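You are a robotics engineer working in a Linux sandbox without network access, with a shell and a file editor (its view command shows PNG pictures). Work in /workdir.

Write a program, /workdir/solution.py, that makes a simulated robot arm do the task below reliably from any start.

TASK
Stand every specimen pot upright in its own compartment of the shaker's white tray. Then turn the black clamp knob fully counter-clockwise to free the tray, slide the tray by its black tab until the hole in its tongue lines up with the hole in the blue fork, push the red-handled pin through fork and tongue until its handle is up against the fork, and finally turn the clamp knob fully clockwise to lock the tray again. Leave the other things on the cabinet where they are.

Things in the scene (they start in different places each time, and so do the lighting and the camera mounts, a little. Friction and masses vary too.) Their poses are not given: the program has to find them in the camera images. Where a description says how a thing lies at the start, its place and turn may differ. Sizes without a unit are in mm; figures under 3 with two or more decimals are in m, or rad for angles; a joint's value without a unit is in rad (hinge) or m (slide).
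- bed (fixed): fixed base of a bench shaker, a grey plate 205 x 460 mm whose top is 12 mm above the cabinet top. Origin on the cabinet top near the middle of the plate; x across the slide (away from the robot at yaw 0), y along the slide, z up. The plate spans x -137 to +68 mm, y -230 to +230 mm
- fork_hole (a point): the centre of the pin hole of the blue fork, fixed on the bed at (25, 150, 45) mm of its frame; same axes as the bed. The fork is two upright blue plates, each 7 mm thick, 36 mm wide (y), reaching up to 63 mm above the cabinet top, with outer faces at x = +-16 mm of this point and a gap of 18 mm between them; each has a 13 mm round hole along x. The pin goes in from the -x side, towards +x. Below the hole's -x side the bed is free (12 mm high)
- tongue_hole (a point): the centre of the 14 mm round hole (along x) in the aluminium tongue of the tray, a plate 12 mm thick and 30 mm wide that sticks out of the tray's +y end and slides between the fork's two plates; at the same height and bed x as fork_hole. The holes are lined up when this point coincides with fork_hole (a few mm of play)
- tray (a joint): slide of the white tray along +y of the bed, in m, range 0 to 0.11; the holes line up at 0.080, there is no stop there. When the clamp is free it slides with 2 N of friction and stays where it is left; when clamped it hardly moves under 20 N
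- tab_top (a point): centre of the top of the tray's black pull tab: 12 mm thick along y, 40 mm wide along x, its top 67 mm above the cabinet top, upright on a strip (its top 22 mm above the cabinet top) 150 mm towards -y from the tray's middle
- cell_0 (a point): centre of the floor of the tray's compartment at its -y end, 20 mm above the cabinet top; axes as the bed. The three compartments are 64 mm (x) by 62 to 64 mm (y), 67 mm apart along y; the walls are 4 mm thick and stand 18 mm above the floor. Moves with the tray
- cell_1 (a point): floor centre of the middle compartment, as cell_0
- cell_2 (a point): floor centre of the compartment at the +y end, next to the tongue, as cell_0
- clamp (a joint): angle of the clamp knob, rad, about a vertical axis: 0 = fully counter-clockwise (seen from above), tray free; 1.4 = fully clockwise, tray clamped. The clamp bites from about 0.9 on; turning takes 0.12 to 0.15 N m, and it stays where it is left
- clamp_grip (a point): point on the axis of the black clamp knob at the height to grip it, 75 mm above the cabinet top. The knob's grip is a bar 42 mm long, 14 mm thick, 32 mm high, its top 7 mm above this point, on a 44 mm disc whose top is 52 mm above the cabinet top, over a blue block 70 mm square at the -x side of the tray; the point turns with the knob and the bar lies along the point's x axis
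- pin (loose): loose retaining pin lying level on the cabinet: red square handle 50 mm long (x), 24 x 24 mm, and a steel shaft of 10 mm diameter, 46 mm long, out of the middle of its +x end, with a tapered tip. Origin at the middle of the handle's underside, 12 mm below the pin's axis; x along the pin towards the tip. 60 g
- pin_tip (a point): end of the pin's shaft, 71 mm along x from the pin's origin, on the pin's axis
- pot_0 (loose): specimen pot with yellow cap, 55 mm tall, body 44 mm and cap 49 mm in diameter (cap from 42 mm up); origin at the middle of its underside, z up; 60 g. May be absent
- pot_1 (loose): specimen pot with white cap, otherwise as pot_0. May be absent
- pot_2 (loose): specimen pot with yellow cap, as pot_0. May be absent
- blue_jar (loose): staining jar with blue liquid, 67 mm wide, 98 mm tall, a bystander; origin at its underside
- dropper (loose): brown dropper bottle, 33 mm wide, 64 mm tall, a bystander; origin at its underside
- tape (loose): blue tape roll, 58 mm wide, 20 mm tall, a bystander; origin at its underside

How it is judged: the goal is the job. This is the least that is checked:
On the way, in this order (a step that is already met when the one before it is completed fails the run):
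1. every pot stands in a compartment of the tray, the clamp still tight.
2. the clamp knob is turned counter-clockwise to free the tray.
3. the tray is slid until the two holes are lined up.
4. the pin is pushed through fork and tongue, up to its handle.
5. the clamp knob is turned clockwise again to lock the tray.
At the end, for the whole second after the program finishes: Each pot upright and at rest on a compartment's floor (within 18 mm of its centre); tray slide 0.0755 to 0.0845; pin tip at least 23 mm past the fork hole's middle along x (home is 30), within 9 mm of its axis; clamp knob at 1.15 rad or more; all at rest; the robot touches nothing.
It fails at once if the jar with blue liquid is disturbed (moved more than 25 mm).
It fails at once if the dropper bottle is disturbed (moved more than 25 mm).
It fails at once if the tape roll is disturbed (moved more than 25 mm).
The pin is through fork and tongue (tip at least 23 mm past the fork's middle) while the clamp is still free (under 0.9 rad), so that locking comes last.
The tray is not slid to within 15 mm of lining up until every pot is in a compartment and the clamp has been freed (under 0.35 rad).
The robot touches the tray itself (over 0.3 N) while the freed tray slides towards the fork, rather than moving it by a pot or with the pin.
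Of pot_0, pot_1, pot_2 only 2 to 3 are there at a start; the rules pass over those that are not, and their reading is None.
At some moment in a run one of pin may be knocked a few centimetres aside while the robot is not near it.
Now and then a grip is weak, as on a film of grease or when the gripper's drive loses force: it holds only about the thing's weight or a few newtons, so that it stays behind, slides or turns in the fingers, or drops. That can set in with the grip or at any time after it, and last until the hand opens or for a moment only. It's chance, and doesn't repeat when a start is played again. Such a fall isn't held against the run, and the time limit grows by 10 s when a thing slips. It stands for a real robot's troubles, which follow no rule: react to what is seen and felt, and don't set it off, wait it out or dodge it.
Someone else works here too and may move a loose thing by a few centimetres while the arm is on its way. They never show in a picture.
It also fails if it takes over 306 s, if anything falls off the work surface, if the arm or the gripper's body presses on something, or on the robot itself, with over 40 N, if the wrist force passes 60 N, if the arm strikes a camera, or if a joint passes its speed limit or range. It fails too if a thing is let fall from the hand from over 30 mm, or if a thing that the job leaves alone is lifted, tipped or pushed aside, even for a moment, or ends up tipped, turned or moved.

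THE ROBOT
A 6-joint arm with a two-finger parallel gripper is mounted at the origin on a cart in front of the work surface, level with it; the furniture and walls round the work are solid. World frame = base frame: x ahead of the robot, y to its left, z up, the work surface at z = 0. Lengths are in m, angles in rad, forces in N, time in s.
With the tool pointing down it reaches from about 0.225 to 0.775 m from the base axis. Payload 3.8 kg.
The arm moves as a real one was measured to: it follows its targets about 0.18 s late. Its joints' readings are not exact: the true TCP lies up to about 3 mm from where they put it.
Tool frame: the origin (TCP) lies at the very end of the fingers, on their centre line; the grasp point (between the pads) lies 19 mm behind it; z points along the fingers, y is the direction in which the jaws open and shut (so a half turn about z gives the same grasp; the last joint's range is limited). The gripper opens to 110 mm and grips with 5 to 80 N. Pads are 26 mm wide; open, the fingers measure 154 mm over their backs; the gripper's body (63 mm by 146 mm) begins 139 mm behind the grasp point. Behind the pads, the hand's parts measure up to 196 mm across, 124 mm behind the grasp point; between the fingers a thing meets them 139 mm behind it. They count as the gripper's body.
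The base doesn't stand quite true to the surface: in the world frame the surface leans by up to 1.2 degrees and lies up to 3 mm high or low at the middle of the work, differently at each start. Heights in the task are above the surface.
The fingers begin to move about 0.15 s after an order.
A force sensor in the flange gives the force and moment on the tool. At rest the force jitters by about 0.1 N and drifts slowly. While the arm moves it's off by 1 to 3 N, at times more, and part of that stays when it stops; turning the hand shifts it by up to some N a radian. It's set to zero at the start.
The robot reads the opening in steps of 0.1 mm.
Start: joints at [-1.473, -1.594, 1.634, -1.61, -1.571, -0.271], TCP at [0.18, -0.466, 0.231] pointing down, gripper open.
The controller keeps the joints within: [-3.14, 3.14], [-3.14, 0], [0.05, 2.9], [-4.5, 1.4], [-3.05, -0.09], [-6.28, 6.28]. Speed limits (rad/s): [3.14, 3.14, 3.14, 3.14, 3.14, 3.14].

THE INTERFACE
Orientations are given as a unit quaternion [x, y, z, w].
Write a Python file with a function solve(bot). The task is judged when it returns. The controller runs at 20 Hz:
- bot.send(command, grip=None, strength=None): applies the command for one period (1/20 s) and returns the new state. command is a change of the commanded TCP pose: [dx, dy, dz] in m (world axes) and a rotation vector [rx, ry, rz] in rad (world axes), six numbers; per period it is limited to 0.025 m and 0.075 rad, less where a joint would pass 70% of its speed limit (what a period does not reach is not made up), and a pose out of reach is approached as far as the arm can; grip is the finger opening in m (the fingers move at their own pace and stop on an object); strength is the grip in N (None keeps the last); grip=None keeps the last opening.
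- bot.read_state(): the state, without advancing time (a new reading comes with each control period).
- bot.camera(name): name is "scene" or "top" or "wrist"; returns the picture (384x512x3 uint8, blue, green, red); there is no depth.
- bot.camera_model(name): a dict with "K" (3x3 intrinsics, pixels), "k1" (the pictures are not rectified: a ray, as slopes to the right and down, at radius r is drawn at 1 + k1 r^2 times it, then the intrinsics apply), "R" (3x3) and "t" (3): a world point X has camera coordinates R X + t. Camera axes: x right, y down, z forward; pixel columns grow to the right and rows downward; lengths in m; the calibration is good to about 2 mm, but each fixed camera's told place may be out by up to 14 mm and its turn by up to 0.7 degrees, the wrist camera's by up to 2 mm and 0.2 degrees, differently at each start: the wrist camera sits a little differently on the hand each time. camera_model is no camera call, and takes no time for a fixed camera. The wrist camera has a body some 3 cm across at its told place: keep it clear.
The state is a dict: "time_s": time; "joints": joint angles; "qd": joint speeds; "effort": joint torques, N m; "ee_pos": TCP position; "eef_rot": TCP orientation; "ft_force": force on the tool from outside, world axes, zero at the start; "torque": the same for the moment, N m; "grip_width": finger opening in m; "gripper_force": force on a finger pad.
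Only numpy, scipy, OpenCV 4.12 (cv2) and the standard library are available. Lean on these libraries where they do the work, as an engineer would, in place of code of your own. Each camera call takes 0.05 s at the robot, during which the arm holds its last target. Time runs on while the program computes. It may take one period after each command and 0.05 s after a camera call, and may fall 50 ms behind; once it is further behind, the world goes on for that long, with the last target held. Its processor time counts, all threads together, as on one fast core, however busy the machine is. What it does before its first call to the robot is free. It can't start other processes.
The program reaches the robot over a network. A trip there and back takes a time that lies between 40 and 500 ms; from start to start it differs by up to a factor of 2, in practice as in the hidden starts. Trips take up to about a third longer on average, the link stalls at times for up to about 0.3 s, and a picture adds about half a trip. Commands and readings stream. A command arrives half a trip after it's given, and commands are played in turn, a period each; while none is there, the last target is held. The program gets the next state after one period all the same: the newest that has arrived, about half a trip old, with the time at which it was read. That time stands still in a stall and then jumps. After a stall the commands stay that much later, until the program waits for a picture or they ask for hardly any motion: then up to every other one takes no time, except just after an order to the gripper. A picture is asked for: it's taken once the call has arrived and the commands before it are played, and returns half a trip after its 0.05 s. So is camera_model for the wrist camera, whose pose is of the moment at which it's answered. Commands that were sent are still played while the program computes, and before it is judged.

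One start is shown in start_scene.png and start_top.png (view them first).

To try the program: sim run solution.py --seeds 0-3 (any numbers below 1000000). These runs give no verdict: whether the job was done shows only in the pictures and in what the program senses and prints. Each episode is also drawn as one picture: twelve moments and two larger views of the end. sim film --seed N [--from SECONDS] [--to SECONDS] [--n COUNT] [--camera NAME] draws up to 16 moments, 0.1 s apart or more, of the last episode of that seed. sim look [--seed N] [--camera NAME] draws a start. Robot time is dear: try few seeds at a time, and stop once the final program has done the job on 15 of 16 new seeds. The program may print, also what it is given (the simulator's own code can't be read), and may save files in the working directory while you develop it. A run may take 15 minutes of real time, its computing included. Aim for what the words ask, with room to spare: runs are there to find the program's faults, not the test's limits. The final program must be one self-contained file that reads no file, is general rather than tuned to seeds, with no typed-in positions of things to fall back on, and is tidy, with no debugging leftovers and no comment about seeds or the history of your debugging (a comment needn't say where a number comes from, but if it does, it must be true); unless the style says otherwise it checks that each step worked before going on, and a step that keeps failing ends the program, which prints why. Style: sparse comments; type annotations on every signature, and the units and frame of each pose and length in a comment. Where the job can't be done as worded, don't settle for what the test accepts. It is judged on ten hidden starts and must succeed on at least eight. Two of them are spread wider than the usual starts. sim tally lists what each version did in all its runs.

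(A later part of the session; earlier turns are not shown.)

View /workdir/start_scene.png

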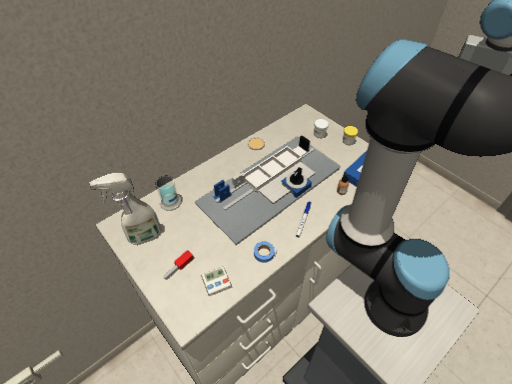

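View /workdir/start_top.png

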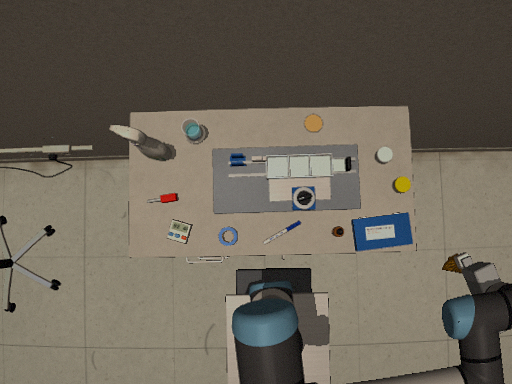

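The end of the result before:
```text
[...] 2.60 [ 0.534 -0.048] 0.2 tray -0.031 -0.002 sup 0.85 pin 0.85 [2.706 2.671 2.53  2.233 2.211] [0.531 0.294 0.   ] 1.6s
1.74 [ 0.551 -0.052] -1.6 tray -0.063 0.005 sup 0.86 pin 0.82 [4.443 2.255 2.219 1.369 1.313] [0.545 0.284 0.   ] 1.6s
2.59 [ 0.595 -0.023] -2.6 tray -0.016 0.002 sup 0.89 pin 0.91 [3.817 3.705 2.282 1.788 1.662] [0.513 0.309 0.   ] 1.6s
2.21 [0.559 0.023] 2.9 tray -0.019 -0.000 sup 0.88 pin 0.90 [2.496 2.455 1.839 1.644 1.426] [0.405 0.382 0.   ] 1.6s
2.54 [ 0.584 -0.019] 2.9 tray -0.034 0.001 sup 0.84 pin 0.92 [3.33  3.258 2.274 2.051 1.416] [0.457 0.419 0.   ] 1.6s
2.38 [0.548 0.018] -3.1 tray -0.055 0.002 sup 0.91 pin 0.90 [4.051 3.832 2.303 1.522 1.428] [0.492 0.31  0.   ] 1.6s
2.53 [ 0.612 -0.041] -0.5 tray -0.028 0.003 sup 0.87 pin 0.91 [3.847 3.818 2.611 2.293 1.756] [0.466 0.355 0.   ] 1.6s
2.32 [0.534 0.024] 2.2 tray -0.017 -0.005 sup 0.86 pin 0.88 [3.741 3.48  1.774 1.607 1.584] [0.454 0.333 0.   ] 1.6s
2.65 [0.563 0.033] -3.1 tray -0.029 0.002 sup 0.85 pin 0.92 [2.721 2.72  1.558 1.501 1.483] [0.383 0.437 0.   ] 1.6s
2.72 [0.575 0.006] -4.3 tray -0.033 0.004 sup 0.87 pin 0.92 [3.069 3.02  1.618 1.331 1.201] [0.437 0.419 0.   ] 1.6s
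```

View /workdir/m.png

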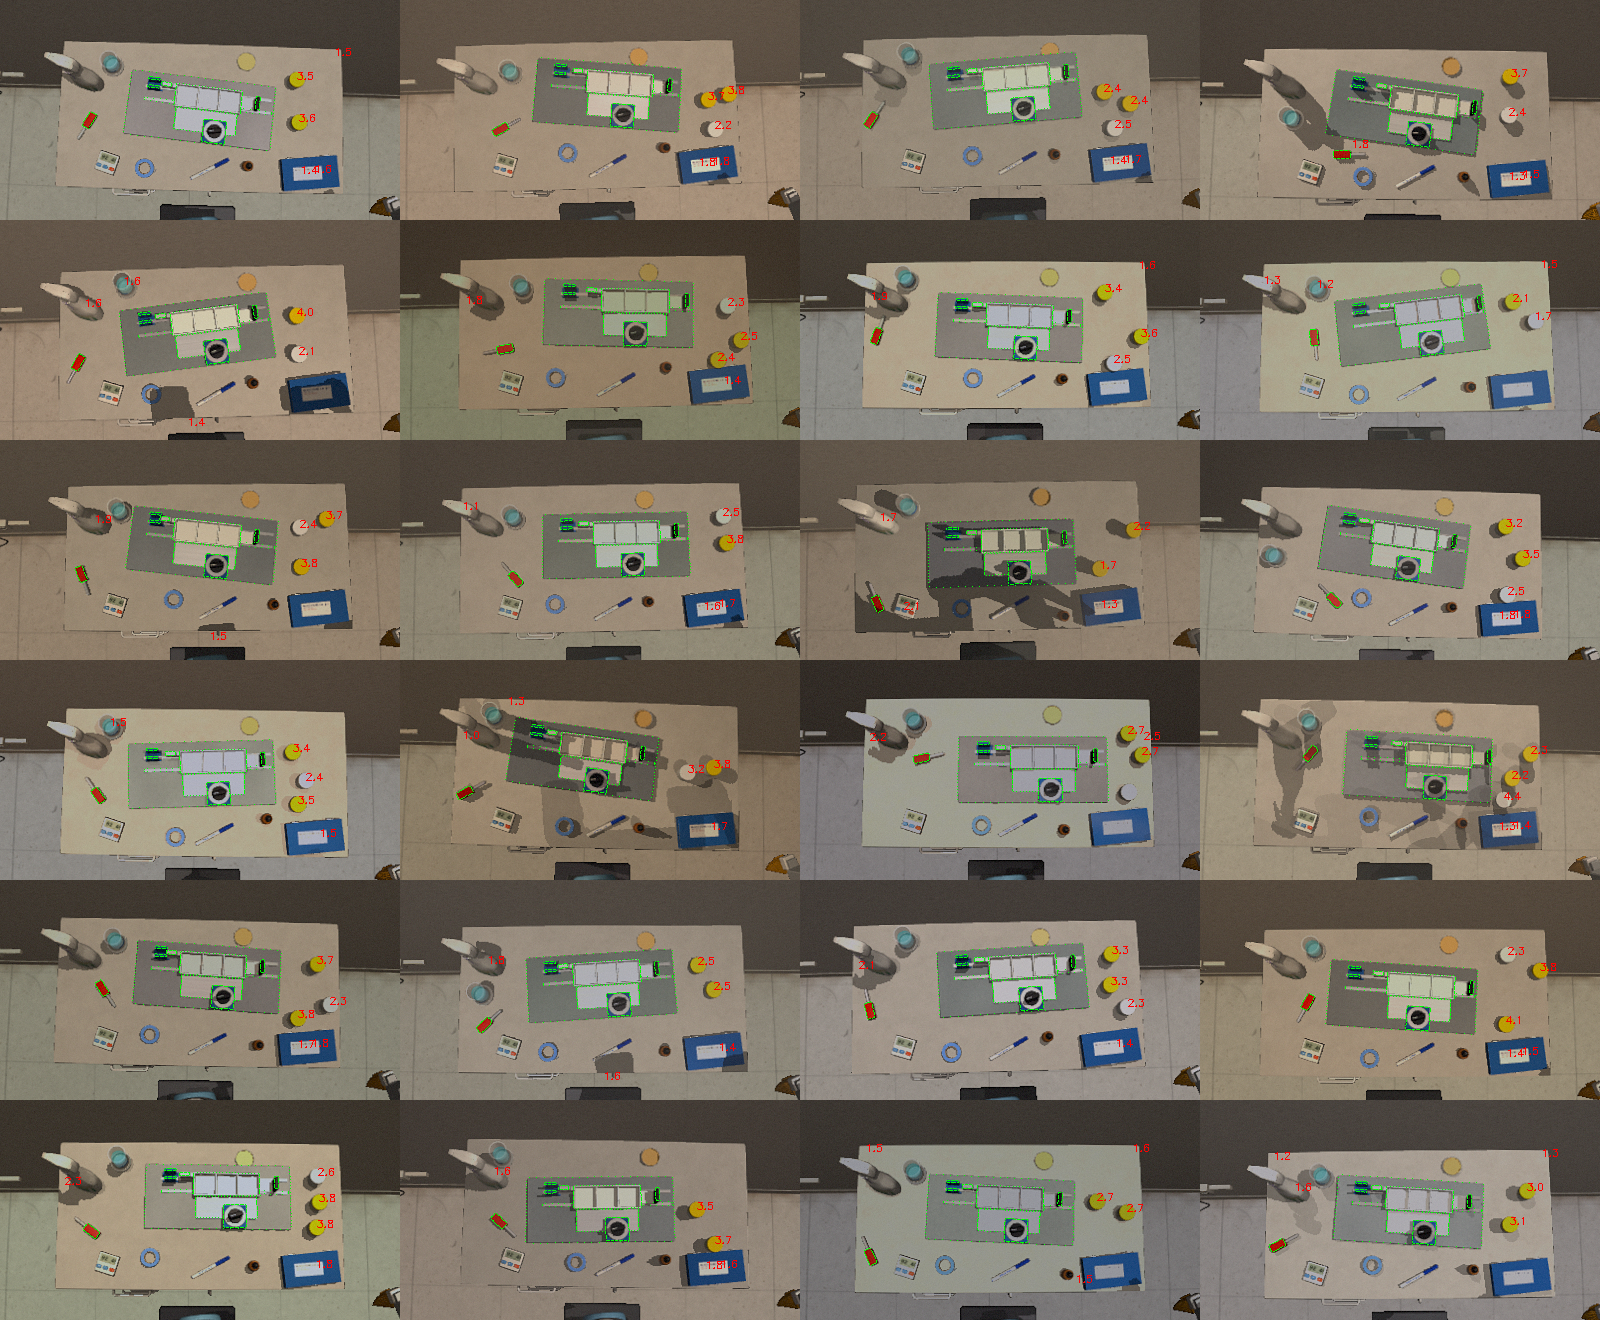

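```bash
cd /workdir; python3 - <<'E'
s=open('dev/core.py').read()
a=s.index('def match_caps');b=s.index('def match_pin')
s=s[:a]+'''def match_caps(view: View, points: Array, step: float) -> Array:
    """For each point of the grid, the share of a cap's rim that shows round it."""
    colours = np.log(view.sample(points) + 12)
    blue, green = colours[..., 0], colours[..., 1]
    rim = grid((0, 0, 0), (0.03, 0.03), step)
    radius = np.linalg.norm(rim, axis=-1)
    inward = -rim / (radius[..., None] + 1e-9)
    band = np.clip(1 - np.abs(radius - CAP_RADIUS) / (2 * MM), 0, 1)

    def roundness(feature: Array, tint: Array, faint: float) -> Array:
        slopes = np.nan_to_num(np.gradient(cv2.GaussianBlur(feature, (0, 0), 1.5 * MM / step), step))
        size = np.hypot(*slopes)
        edge = ramp(size, 0.5 * faint, faint)
        heading, wanted = np.arctan2(*slopes), np.arctan2(inward[..., 0], inward[..., 1])
        # Three harmonics of the angle between them reward only slopes that point to the centre.
        rim_score = sum(cv2.filter2D(edge * wave(n * heading), -1, band * wave(n * wanted))
                        for n in (1, 2, 3) for wave in (np.cos, np.sin)) / (3 * band.sum())
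        return rim_score * ramp(cover(tint.astype(np.float32), radius < 0.019), 0.6, 0.9)

    return np.maximum(roundness(green - blue, green - blue > 0.95, 40),
                      roundness(blue, np.ptp(colours, axis=-1) < 0.45, 12))


'''+s[b:]
s=s.replace("+ 10), 0.1, 0.3)","+ 10), 0.06, 0.24)").replace("-0.5, -0.3)","-0.55, -0.35)")
open('dev/core.py','w').write(s)
E
python3 dev/t1.py | cut -c1-5,55-
cat > dev/t2.py <<'E'
import sys,glob,os,pickle,time;sys.path.insert(0,'dev')
from core import *
import core
np.set_printoptions(precision=2,suppress=True,linewidth=170)
def V(o):
    T=np.eye(4);T[:3,:3]=o['m']['R'];T[:3,3]=o['m']['t'];v=make_view(o['im'],o['m'],T)
    if o['n']=='wrist': mask_fingers(v,pose_of(o['s']['ee_pos'],Rotation.from_quat(o['s']['eef_rot']).as_rotvec()),o['s']['grip_width'])
    return v
o,l=pickle.load(open('data/e0.pkl','rb'))
vs=[V(o[i]) for i in (4,5,6,7,8,9,10,11)]
T,sc=match_bed(vs[1],(.56,.03,0),(.25,.25),np.radians(np.arange(-10,-4,1)));print(T,sc)
tr=match_tray(vs[0].within(T));print(tr)
t=time.process_time()
f=fit_edges(vs,shaker_outline(tr,False),T,[.01,.01,.004,.02,.02,.03,.01,.002,.002,.002,.004,.004,.004],[10,6,4,2,2]);print(time.process_time()-t)
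print(f.pose[:3,3]*1e3,cv2.Rodrigues(f.pose[:3,:3])[0].T*57.3,f.slide+tr,f.mount[:3,3]*1e3,cv2.Rodrigues(f.mount[:3,:3])[0].T*57.3,f.support)
ims=[]
for v in vs[1:7]:
    w=replace(v,camera=f.mount@v.camera@f.pose);im=cv2.resize(np.uint8(v.image*(.6+.4*v.clear[...,None])),None,fx=1.7,fy=1.7,interpolation=cv2.INTER_CUBIC)
    for p in w.project(shaker_outline(tr+f.slide,False)(w.eye())[:,:3]): cv2.circle(im,tuple((((p+.5)*1.7-.5)*16).astype(int)),10,(0,0,255),-1,cv2.LINE_AA,4)
    ims.append(im)
cv2.imwrite('m.png',np.vstack([np.hstack(ims[i:i+2]) for i in range(0,6,2)]))
E
python3 dev/t2.py
```

View /workdir/m.png

```text
2.64  0.89 [0.992 0.987 0.799 0.569 0.557] [0.482 0.369 0.   ] 1.6s
2.50 in 0.86 [0.989 0.985 0.963 0.661 0.649] [0.462 0.317 0.   ] 1.6s
2.26 0.90 [0.996 0.991 0.979 0.659 0.534] [0.493 0.44  0.   ] 1.6s
2.68  0.91 [0.987 0.959 0.745 0.579 0.476] [0.386 0.201 0.   ] 1.6s
2.72 0.88 [0.989 0.936 0.605 0.548 0.516] [0.439 0.409 0.   ] 1.6s
1.87 in 0.86 [0.994 0.992 0.957 0.654 0.568] [0.44  0.324 0.   ] 1.5s
2.75 in 0.91 [0.985 0.983 0.946 0.754 0.57 ] [0.488 0.406 0.   ] 1.6s
2.07  0.78 [0.993 0.914 0.744 0.656 0.526] [0.497 0.3   0.   ] 1.6s
2.51  0.90 [0.993 0.989 0.963 0.759 0.65 ] [0.452 0.414 0.   ] 1.7s
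2.68 in 0.83 [0.992 0.947 0.824 0.514 0.509] [0.447 0.296 0.   ] 1.6s
2.69 n 0.92 [0.993 0.985 0.556 0.494 0.47 ] [0.353 0.373 0.   ] 1.6s
2.38  0.82 [0.985 0.984 0.967 0.67  0.651] [0.392 0.225 0.   ] 1.6s
2.67 91 [0.992 0.989 0.971 0.841 0.62 ] [0.453 0.34  0.   ] 1.6s
2.68  0.91 [0.994 0.959 0.648 0.6   0.586] [0.435 0.413 0.   ] 1.5s
2.78 in 0.85 [0.988 0.98  0.799 0.697 0.581] [0.531 0.294 0.   ] 1.5s
2.16 in 0.82 [0.992 0.992 0.944 0.856 0.594] [0.545 0.284 0.   ] 1.6s
2.71 in 0.91 [0.991 0.988 0.972 0.82  0.636] [0.513 0.309 0.   ] 1.5s
2.48 0.90 [0.994 0.992 0.831 0.66  0.615] [0.405 0.382 0.   ] 1.6s
2.67 n 0.92 [0.989 0.974 0.938 0.813 0.599] [0.457 0.419 0.   ] 1.6s
2.53  0.90 [0.99  0.979 0.971 0.648 0.57 ] [0.492 0.31  0.   ] 1.6s
2.72 in 0.91 [0.988 0.987 0.982 0.768 0.617] [0.466 0.355 0.   ] 1.6s
2.53 0.88 [0.989 0.987 0.887 0.625 0.493] [0.454 0.333 0.   ] 1.6s
2.76  0.92 [0.987 0.983 0.64  0.582 0.392] [0.383 0.437 0.   ] 1.6s
2.80  0.93 [0.988 0.987 0.675 0.501 0.486] [0.437 0.419 0.   ] 1.6s
[[ 0.99  0.12  0.    0.57]
 [-0.12  0.99  0.    0.04]
 [ 0.    0.    1.    0.  ]
 [ 0.    0.    0.    1.  ]] 2.3026440143585205
-0.01899999999999999
0.8231992209999999
[571.14  39.76   1.21] [[ 0.26  1.11 -7.23]] -0.016616207939054283 [ 2.51 -0.02 -0.31] [[-0.1  -0.07  0.23]] 0.7570144374829747
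```

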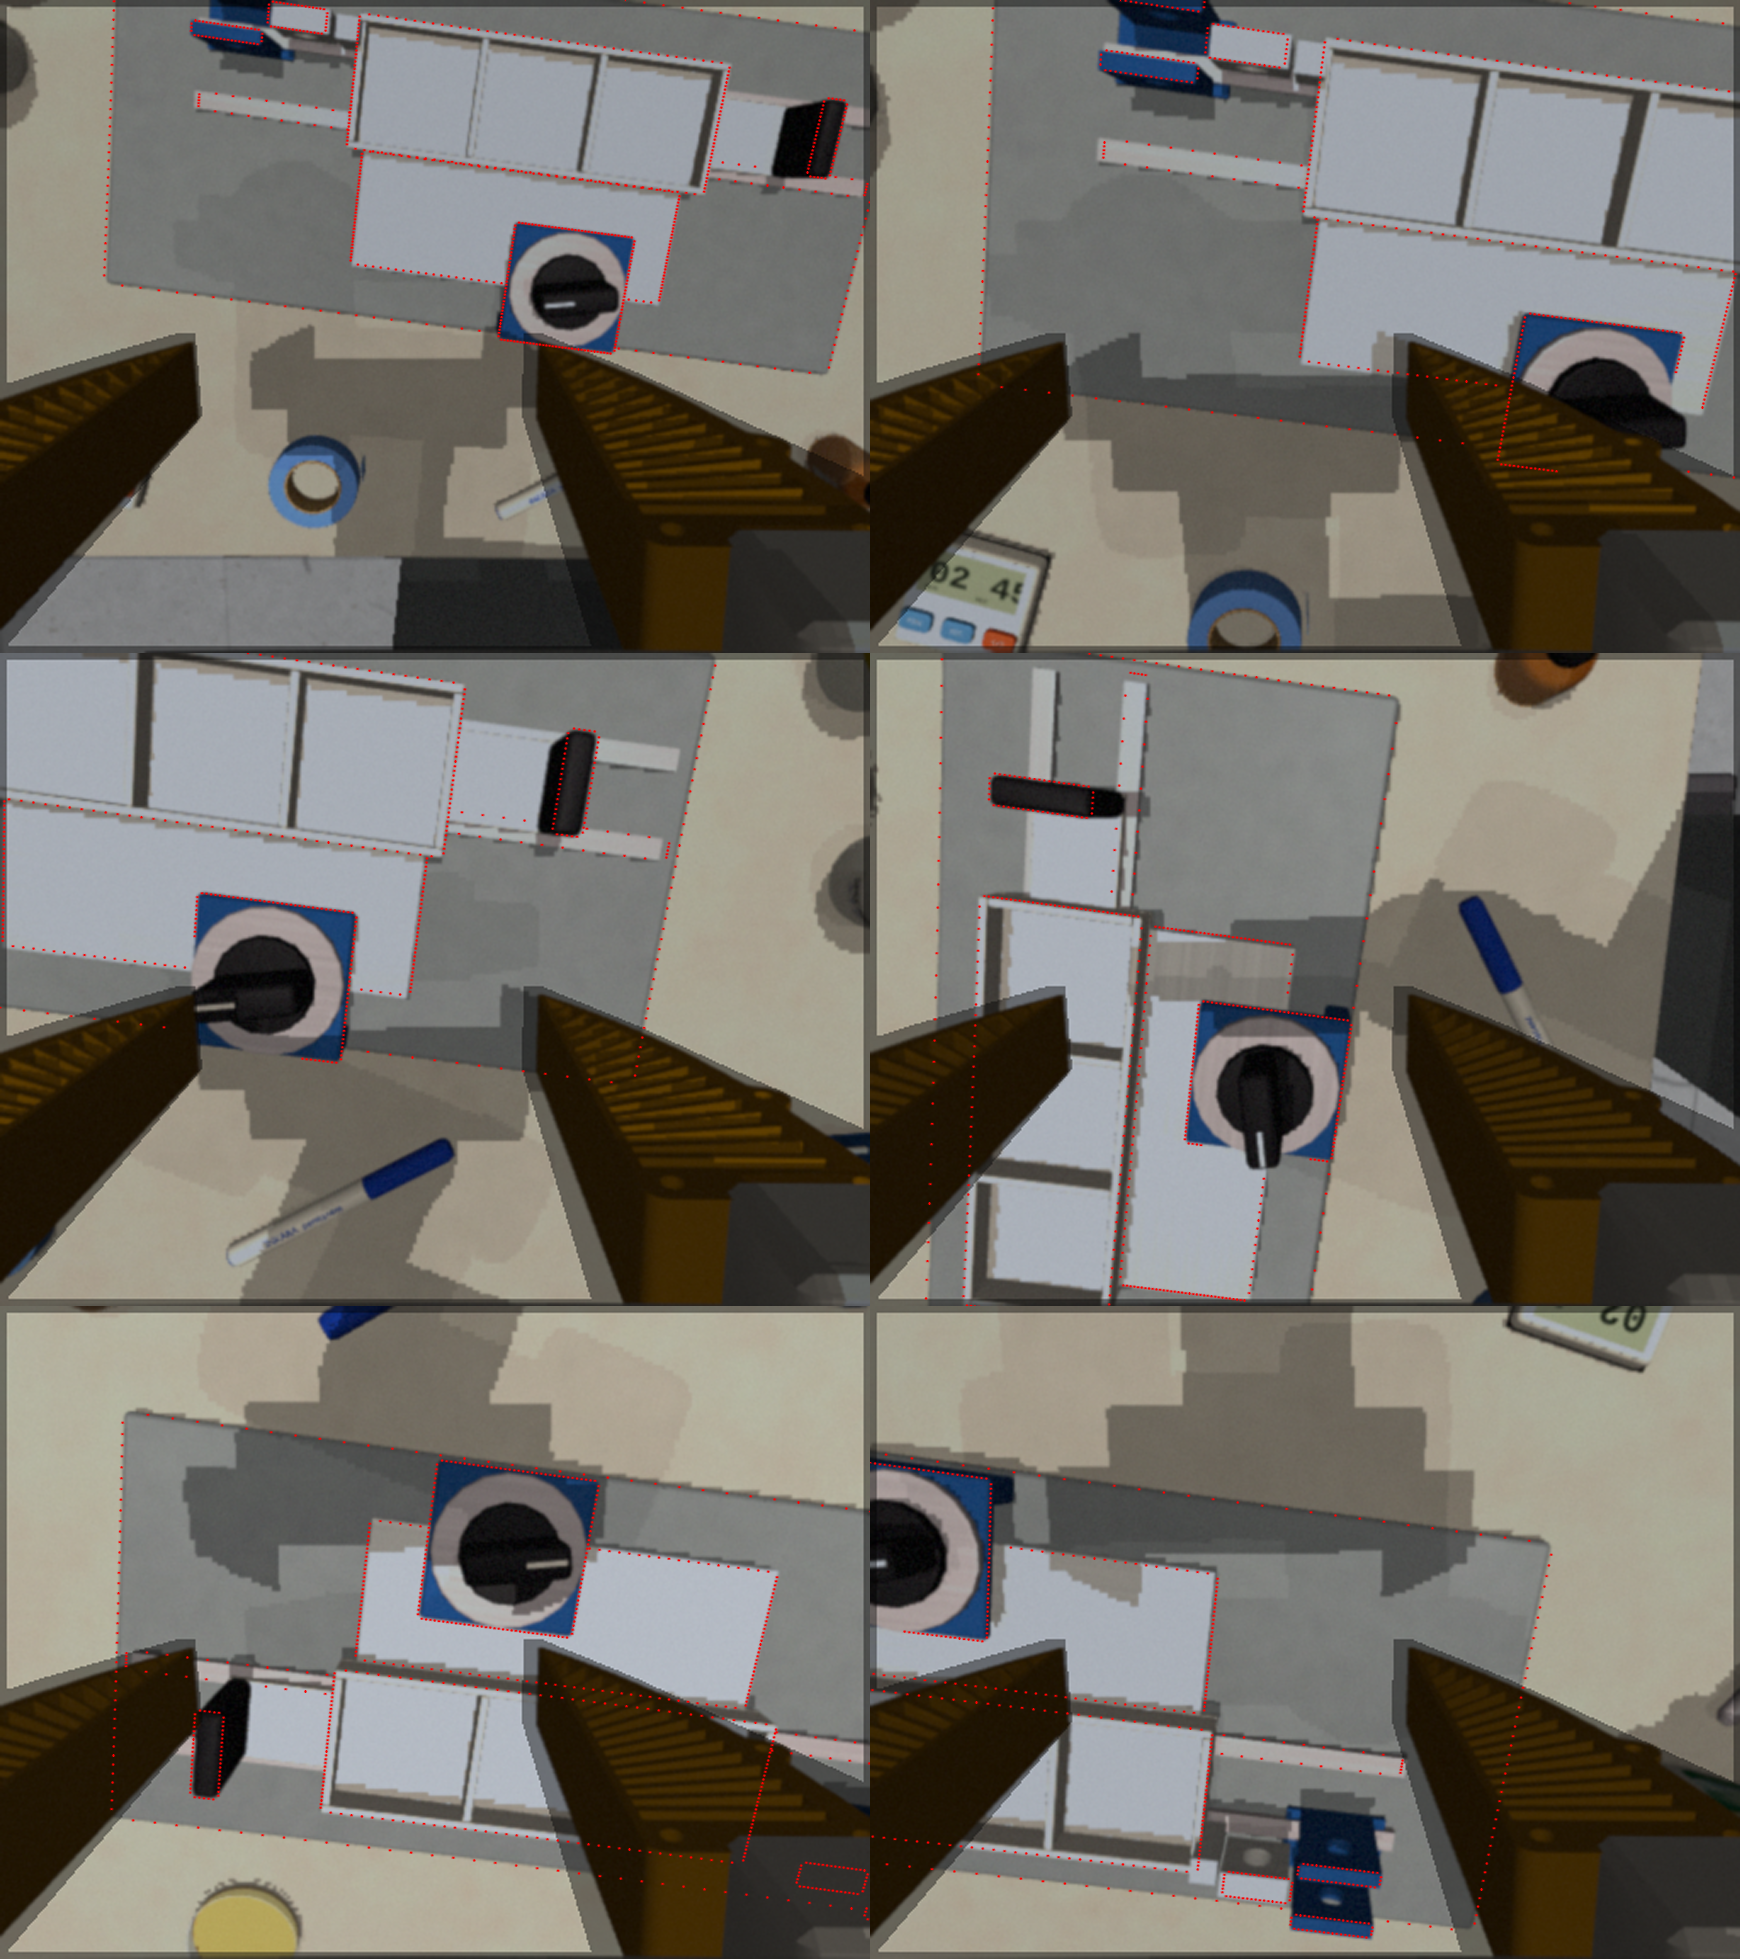

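```bash
cd /workdir; cat > dev/cal.py <<'E'
from core import *
import core
def calib(sets):
    # sets: list of (views in bed frame, tray)
    for name,arr,mv in (('fixed',core.FIXED_BOXES,0),('tray',core.TRAY_BOXES,1)):
        for k,box in enumerate(arr):
            rows=[];rhs=[]
            for vs,tr in sets:
                sl=np.array([0,0,tr,tr,0,0]);b=box+mv*sl
                boxes=np.vstack([core.FIXED_BOXES,KNOB_BOX,core.TRAY_BOXES+sl])
                for v in vs:
                    e=unhidden(top_edges(b,.002),boxes,v.eye())
                    if not len(e): continue
                    e,px,n,_=find_edges(v,e,4)
                    if not len(e): continue
                    P=e[:,:3];p0=v.project(P);J=np.stack([((v.project(P+MM*a)-p0)*n).sum(1) for a in np.eye(3)],1)
                    A=np.zeros((len(e),5));A[:,4]=J[:,2]
                    for j in range(4): A[:,j]=J[:,j//2]*(np.abs(P[:,j//2]-b[j])<1e-6)
                    rows.append(A);rhs.append(((px-p0)*n).sum(1))
            A=np.vstack(rows);r=np.concatenate(rhs)
            x=least_squares(lambda x:np.r_[A@x-r,x*.05],np.zeros(5),loss='cauchy',f_scale=.5).x
            print(name,k,(box[[0,1,2,3,5]]*1e3+x).round(1),'delta',x.round(1),(A!=0).sum(0),'med',np.median(abs(A@x-r)).round(2))
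E
cat >> dev/t2.py <<'E'
from cal import calib
calib([([replace(v,camera=f.mount@v.camera@f.pose) for v in vs],tr+f.slide)])
E
python3 dev/t2.py | tail -9
python3 - <<'E'
s=open('/workdir/dev/core.py').read()
a=s.index('def match_caps');b=s.index('def match_pin')
s=s[:a]+'''def match_caps(view: View, points: Array, step: float) -> Array:
    """For each point of the grid, the share of a yellow or white cap's rim that shows round it."""
    colours = np.log(view.sample(points) + 12)
    smooth = cv2.GaussianBlur(colours, (0, 0), 1.2 * MM / step)
    along_x, along_y = np.nan_to_num(np.gradient(smooth, step, axis=(0, 1)))
    # Squared as complex numbers, slopes lose their sign and the channels can be summed.
    slope = ((along_x + 1j * along_y) ** 2).sum(axis=-1)
    edge = ramp(np.sqrt(np.abs(slope)), 7, 14)
    disc = grid((0, 0, 0), (0.03, 0.03), step)
    radius, bearing = np.linalg.norm(disc, axis=-1), np.arctan2(disc[..., 1], disc[..., 0])
    band = np.clip(1 - np.abs(radius - CAP_RADIUS) / (2 * MM), 0, 1)
    rim = sum(cv2.filter2D(edge * wave(n * np.angle(slope)), -1, band * wave(2 * n * bearing))
              for n in (1, 2) for wave in (np.cos, np.sin)) / (2 * band.sum())
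    yellow = (colours[..., 1] - colours[..., 0] > 0.9) & (colours[..., 2] - colours[..., 1] < 0.4)
    white = np.ptp(colours, axis=-1) < 0.22
    tint = np.maximum(*(cover(mask.astype(np.float32), radius < 0.019) for mask in (yellow, white)))
    return rim * ramp(tint, 0.5, 0.85)


def white_balance(view: View, tray: float) -> Array:
    """Channel gains that make the tray's floor neutral."""
    floor = view.sample(grid((0, tray, CELL_FLOOR), (0.025, 0.09), 3 * MM)).reshape(-1, 3)
    white = np.nanpercentile(floor, 70, axis=0)
    return (white.mean() / white).astype(np.float32)


'''+s[b:]
open('/workdir/dev/core.py','w').write(s)
s=open('/workdir/dev/t1.py').read()
s=s.replace("w=v.within(fit.pose)","w=v.within(fit.pose);w.image=w.image*white_balance(w,tr)")
open('/workdir/dev/t1.py','w').write(s)
E
python3 dev/t1.py | cut -c1-5,55-
```

```text
fixed 0 [-137.7   68.2 -230.2  229.8   10.6] delta [-0.7  0.2 -0.2 -0.2 -1.4] [193  99 125  88 505] med 0.24
fixed 1 [-135.   -65.   -85.   -14.6   37. ] delta [-0.  -0.   0.   0.4 -2. ] [168 232 195 182 777] med 0.21
fixed 2 [  8.6  15.6 132.1 168.2  64.2] delta [-0.4 -0.4  0.1  0.2  1.2] [ 66  68  12   9 155] med 0.16
fixed 3 [ 29.8  36.7 131.3 167.   69.7] delta [-4.2 -4.3 -0.7 -1.   6.7] [36 36  6  3 81] med 0.1
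fixed 4 [ -24.8  -15.  -226.8  180.2   16.8] delta [ 0.2  0.  -2.8  2.2  1.8] [ 84  63  10  10 167] med 0.23
tray 0 [ -20.2   18.9 -155.1 -144.    68.4] delta [-0.2 -1.1  0.9 -0.   1.4] [ 24  25  93 100 242] med 0.41
tray 1 [ -35.8   35.9 -102.4  102.7   38.3] delta [ 0.2 -0.1  0.6 -0.3  0.3] [251 217 180 141 789] med 0.22
tray 2 [-105.   -35.7  -94.8   94.7   21.6] delta [-1.   0.3  1.2 -1.3  2.6] [166 148 213 216 743] med 0.22
tray 3 [ 18.8  30.9 115.1 145.4  61. ] delta [-0.2 -0.1 -1.9 -1.6  1. ] [ 60  45  24  23 152] med 0.19
2.64  0.89 [0.954 0.942 0.508 0.355 0.307] [0.482 0.369 0.   ] 1.6s
2.50 in 0.83 [0.946 0.944 0.921 0.802 0.452] [0.462 0.317 0.   ] 1.5s
2.26 0.90 [0.985 0.969 0.949 0.826 0.47 ] [0.493 0.44  0.   ] 1.5s
2.68  0.90 [0.957 0.899 0.733 0.651 0.623] [0.386 0.201 0.   ] 1.5s
2.72 0.89 [0.958 0.85  0.708 0.354 0.347] [0.439 0.409 0.   ] 1.6s
1.87 in 0.87 [0.966 0.965 0.893 0.892 0.398] [0.44  0.324 0.   ] 1.5s
2.75 in 0.91 [0.941 0.922 0.849 0.304 0.294] [0.488 0.406 0.   ] 1.6s
2.07  0.79 [0.941 0.8   0.639 0.294 0.277] [0.497 0.3   0.   ] 1.5s
2.51  0.89 [0.964 0.954 0.907 0.675 0.481] [0.452 0.414 0.   ] 1.5s
2.68 in 0.83 [0.96  0.847 0.62  0.489 0.439] [0.447 0.296 0.   ] 1.5s
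2.69 n 0.92 [0.968 0.933 0.759 0.6   0.553] [0.353 0.373 0.   ] 1.6s
2.38  0.82 [0.944 0.931 0.901 0.868 0.443] [0.392 0.225 0.   ] 1.6s
2.67 91 [0.964 0.955 0.917 0.311 0.302] [0.453 0.34  0.   ] 1.5s
2.68  0.91 [0.982 0.917 0.691 0.596 0.481] [0.435 0.413 0.   ] 1.5s
2.78 in 0.85 [0.921 0.903 0.851 0.66  0.395] [0.531 0.294 0.   ] 1.5s
2.16 in 0.76 [0.972 0.958 0.88  0.712 0.483] [0.545 0.286 0.   ] 1.5s
2.71 in 0.91 [0.949 0.946 0.905 0.857 0.459] [0.513 0.309 0.   ] 1.5s
2.48 0.90 [0.968 0.965 0.742 0.417 0.354] [0.405 0.382 0.   ] 1.6s
2.67 n 0.93 [0.941 0.91  0.865 0.822 0.49 ] [0.457 0.419 0.   ] 1.5s
2.53  0.90 [0.953 0.912 0.91  0.852 0.561] [0.492 0.31  0.   ] 1.5s
2.72 in 0.92 [0.941 0.939 0.936 0.314 0.294] [0.466 0.355 0.   ] 1.5s
2.53 0.88 [0.966 0.94  0.824 0.539 0.45 ] [0.454 0.333 0.   ] 1.5s
2.76  0.92 [0.945 0.931 0.871 0.47  0.336] [0.383 0.437 0.   ] 1.6s
2.80  0.93 [0.949 0.935 0.861 0.537 0.513] [0.437 0.419 0.   ] 1.6s
```

```bash
cd /workdir; python3 - <<'E'
s=open('/workdir/dev/core.py').read()
s=s.replace("[-137, 68, -230, 230, 0, 12]","[-137, 68, -230, 230, 0, 10]").replace("-85, -15, 12, 39]","-85, -15, 12, 36]").replace("[-25, -15, -224, 178, 12, 15]","[-25, -15, -226, 180, 12, 16]")
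s=s.replace("[-36, 36, -103, 103, 15, 38]","[-36, 36, -102.5, 102.5, 16, 38]").replace("[-104, -36, -96, 96, 15, 19]","[-105, -36, -95, 95, 16, 20.5]").replace("117, 147","115, 145").replace("TRAY_HOME = 0.018","TRAY_HOME = 0.020").replace("-28, 39, 82","-28, 36, 82")
open('/workdir/dev/core.py','w').write(s)
s=open('/workdir/dev/t1.py').read()
s=s.replace("        cv2.putText","        if c[-1]>.6: cc=np.log(12+np.nanmedian(w.sample(grid(P[i],(.01,.01),.002)).reshape(-1,3),0));print('   cand %.2f'%c[-1],P[i][:2],'g-b %.2f r-g %.2f'%(cc[1]-cc[0],cc[2]-cc[1]))\n        cv2.putText")
open('/workdir/dev/t1.py','w').write(s)
E
python3 dev/t1.py | grep cand | sort -k2 | awk '{print}' ; python3 dev/t2.py | tail -10
```

```text
   cand 0.60 [ 0.032 -0.348] g-b 0.01 r-g 0.04
   cand 0.60 [-0.032 -0.456] g-b 0.01 r-g 0.00
   cand 0.61 [-0.228  0.18 ] g-b 0.18 r-g 0.03
   cand 0.62 [-0.048 -0.334] g-b -0.00 r-g 0.03
   cand 0.66 [ 0.064 -0.328] g-b -0.00 r-g 0.03
   cand 0.66 [-0.218  0.188] g-b 0.09 r-g 0.12
   cand 0.67 [-0.108 -0.282] g-b -0.00 r-g 0.00
   cand 0.68 [-0.202  0.16 ] g-b 0.00 r-g 0.09
   cand 0.68 [-0.218  0.068] g-b 0.01 r-g 0.03
   cand 0.69 [-0.25   0.028] g-b 0.00 r-g 0.00
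   cand 0.70 [-0.2    0.146] g-b -0.01 r-g 0.03
   cand 0.75 [-0.202  0.128] g-b -0.00 r-g 0.05
   cand 0.75 [-0.248  0.096] g-b -0.01 r-g 0.02
   cand 0.77 [-0.23   0.172] g-b 0.13 r-g 0.08
   cand 0.81 [-0.074 -0.368] g-b 0.00 r-g 0.00
   cand 0.81 [-0.228  0.108] g-b 0.04 r-g 0.05
   cand 0.82 [-0.148 -0.338] g-b -0.01 r-g 0.00
   cand 0.84 [-0.144 -0.292] g-b -0.03 r-g 0.04
   cand 0.84 [-0.2    0.074] g-b 0.03 r-g 0.08
   cand 0.85 [ 0.042 -0.334] g-b 0.06 r-g -0.00
   cand 0.85 [-0.14  -0.324] g-b 0.00 r-g -0.00
   cand 0.86 [-0.214  0.076] g-b 0.07 r-g 0.09
   cand 0.86 [-0.228  0.116] g-b 0.01 r-g 0.08
   cand 0.86 [-0.23   0.168] g-b 0.07 r-g 0.10
   cand 0.87 [-0.206  0.156] g-b 0.14 r-g 0.00
   cand 0.87 [-0.21  0.1 ] g-b 0.09 r-g 0.05
   cand 0.87 [-0.248  0.198] g-b 0.09 r-g 0.05
   cand 0.88 [-0.128 -0.26 ] g-b -0.05 r-g 0.01
   cand 0.88 [-0.14  -0.364] g-b -0.04 r-g -0.00
   cand 0.88 [-0.216  0.164] g-b 0.12 r-g 0.00
   cand 0.88 [-0.23   0.088] g-b 0.03 r-g 0.13
   cand 0.89 [-0.012 -0.326] g-b -0.05 r-g 0.00
   cand 0.90 [-0.008 -0.31 ] g-b -0.04 r-g 0.00
   cand 0.90 [-0.102 -0.386] g-b -0.03 r-g 0.00
   cand 0.90 [-0.238  0.182] g-b 0.01 r-g 0.16
   cand 0.91 [ 0.002 -0.326] g-b 1.56 r-g -0.00
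   cand 0.91 [ 0.044 -0.294] g-b -0.02 r-g 0.00
   cand 0.91 [ 0.068 -0.416] g-b 2.40 r-g 0.19
   cand 0.91 [ 0.112 -0.314] g-b -0.00 r-g 0.03
   cand 0.91 [-0.07  -0.322] g-b 0.00 r-g -0.00
   cand 0.92 [ 0.016 -0.306] g-b 1.95 r-g 0.06
   cand 0.92 [-0.04  -0.324] g-b -0.03 r-g -0.02
   cand 0.92 [-0.056 -0.406] g-b 2.19 r-g 0.00
   cand 0.92 [-0.122 -0.338] g-b 0.01 r-g 0.01
   cand 0.93 [ 0.02  -0.412] g-b 1.24 r-g 0.15
   cand 0.93 [ 0.026 -0.31 ] g-b 0.06 r-g -0.00
   cand 0.93 [ 0.068 -0.286] g-b 1.55 r-g -0.00
   cand 0.93 [ 0.068 -0.332] g-b 1.97 r-g 0.06
   cand 0.93 [-0.004 -0.294] g-b 1.54 r-g 0.00
   cand 0.94 [ 0.02  -0.338] g-b 2.30 r-g 0.08
   cand 0.94 [ 0.042 -0.356] g-b 1.74 r-g 0.00
   cand 0.94 [ 0.078 -0.29 ] g-b 2.03 r-g 0.00
   cand 0.94 [-0.008 -0.308] g-b 1.32 r-g -0.00
   cand 0.94 [-0.012 -0.37 ] g-b 2.52 r-g 0.17
   cand 0.94 [-0.024 -0.398] g-b 2.09 r-g 0.07
   cand 0.94 [-0.034 -0.308] g-b 2.56 r-g 0.16
   cand 0.94 [-0.034 -0.386] g-b 1.56 r-g 0.00
   cand 0.94 [-0.048 -0.292] g-b 2.11 r-g 0.18
   cand 0.94 [-0.058 -0.31 ] g-b 2.47 r-g 0.04
   cand 0.94 [-0.064 -0.306] g-b 1.79 r-g -0.00
   cand 0.94 [-0.078 -0.292] g-b 2.01 r-g 0.06
   cand 0.94 [-0.138 -0.298] g-b 2.42 r-g 0.04
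   cand 0.94 [-0.182 -0.32 ] g-b -0.02 r-g 0.07
   cand 0.95 [ 0.018 -0.282] g-b 2.04 r-g -0.00
   cand 0.95 [ 0.076 -0.37 ] g-b 2.35 r-g 0.13
   cand 0.95 [-0.028 -0.304] g-b 2.43 r-g 0.19
   cand 0.95 [-0.044 -0.304] g-b 2.19 r-g 0.03
   cand 0.95 [-0.044 -0.336] g-b 2.30 r-g 0.14
   cand 0.95 [-0.104 -0.314] g-b 2.41 r-g 0.18
   cand 0.95 [-0.152 -0.282] g-b 2.29 r-g 0.08
   cand 0.96 [ 0.016 -0.34 ] g-b 1.30 r-g 0.09
   cand 0.96 [ 0.088 -0.286] g-b 2.18 r-g 0.04
   cand 0.96 [ 0.108 -0.302] g-b 2.30 r-g 0.13
   cand 0.96 [-0.078 -0.304] g-b 2.49 r-g 0.14
   cand 0.96 [-0.142 -0.29 ] g-b 2.13 r-g 0.00
   cand 0.96 [-0.152 -0.342] g-b 2.13 r-g 0.19
   cand 0.96 [-0.176 -0.294] g-b 1.33 r-g 0.13
   cand 0.97 [ 0.002 -0.296] g-b 1.50 r-g 0.08
   cand 0.97 [-0.062 -0.282] g-b 1.25 r-g 0.09
   cand 0.97 [-0.076 -0.338] g-b 1.47 r-g 0.10
   cand 0.97 [-0.098 -0.296] g-b 0.93 r-g 0.15
   cand 0.97 [-0.114 -0.372] g-b 1.35 r-g 0.20
   cand 0.97 [-0.116 -0.364] g-b 1.39 r-g 0.13
   cand 0.98 [-0.016 -0.404] g-b 2.35 r-g 0.10
   cand 0.99 [-0.072 -0.296] g-b 1.33 r-g 0.19
[571.08  39.79   1.99] [[ 0.06  1.16 -7.24]] -0.016708234446319158 [ 2.2   0.21 -0.46] [[-0.06 -0.04  0.23]] 0.9245748765770707
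fixed 0 [-137.8   68.3 -230.2  230.1    9.3] delta [-0.8  0.3 -0.2  0.1 -0.7] [194  99 126  88 507] med 0.2
fixed 1 [-135.   -65.   -85.2  -14.7   35.8] delta [-0.   0.  -0.2  0.3 -0.2] [170 232 169 181 752] med 0.2
fixed 2 [  8.6  15.7 131.9 167.9  63.8] delta [-0.4 -0.3 -0.1 -0.1  0.8] [ 66  68  12   9 155] med 0.15
fixed 3 [ 30.4  37.3 131.1 167.   68.4] delta [-3.6 -3.7 -0.9 -1.   5.4] [36 36  6  3 81] med 0.09
fixed 4 [ -24.9  -14.9 -227.9  180.2   16.2] delta [ 0.1  0.1 -1.9  0.2  0.2] [ 83  65  12  10 170] med 0.13
tray 0 [ -20.1   19.  -155.5 -144.2   66.6] delta [-0.1 -1.   0.5 -0.2 -0.4] [ 24  25  93 100 242] med 0.38
tray 1 [ -35.7   35.9 -102.5  102.6   37.3] delta [ 0.3 -0.1  0.   0.1 -0.7] [251 216 180 144 791] med 0.2
tray 2 [-105.   -35.6  -94.9   94.8   20.7] delta [ 0.   0.4  0.1 -0.2  0.2] [166 146 211 214 737] med 0.19
tray 3 [ 18.8  31.  115.  145.2  60.5] delta [-0.2 -0.  -0.   0.2  0.5] [ 56  42  24  23 145] med 0.15
```

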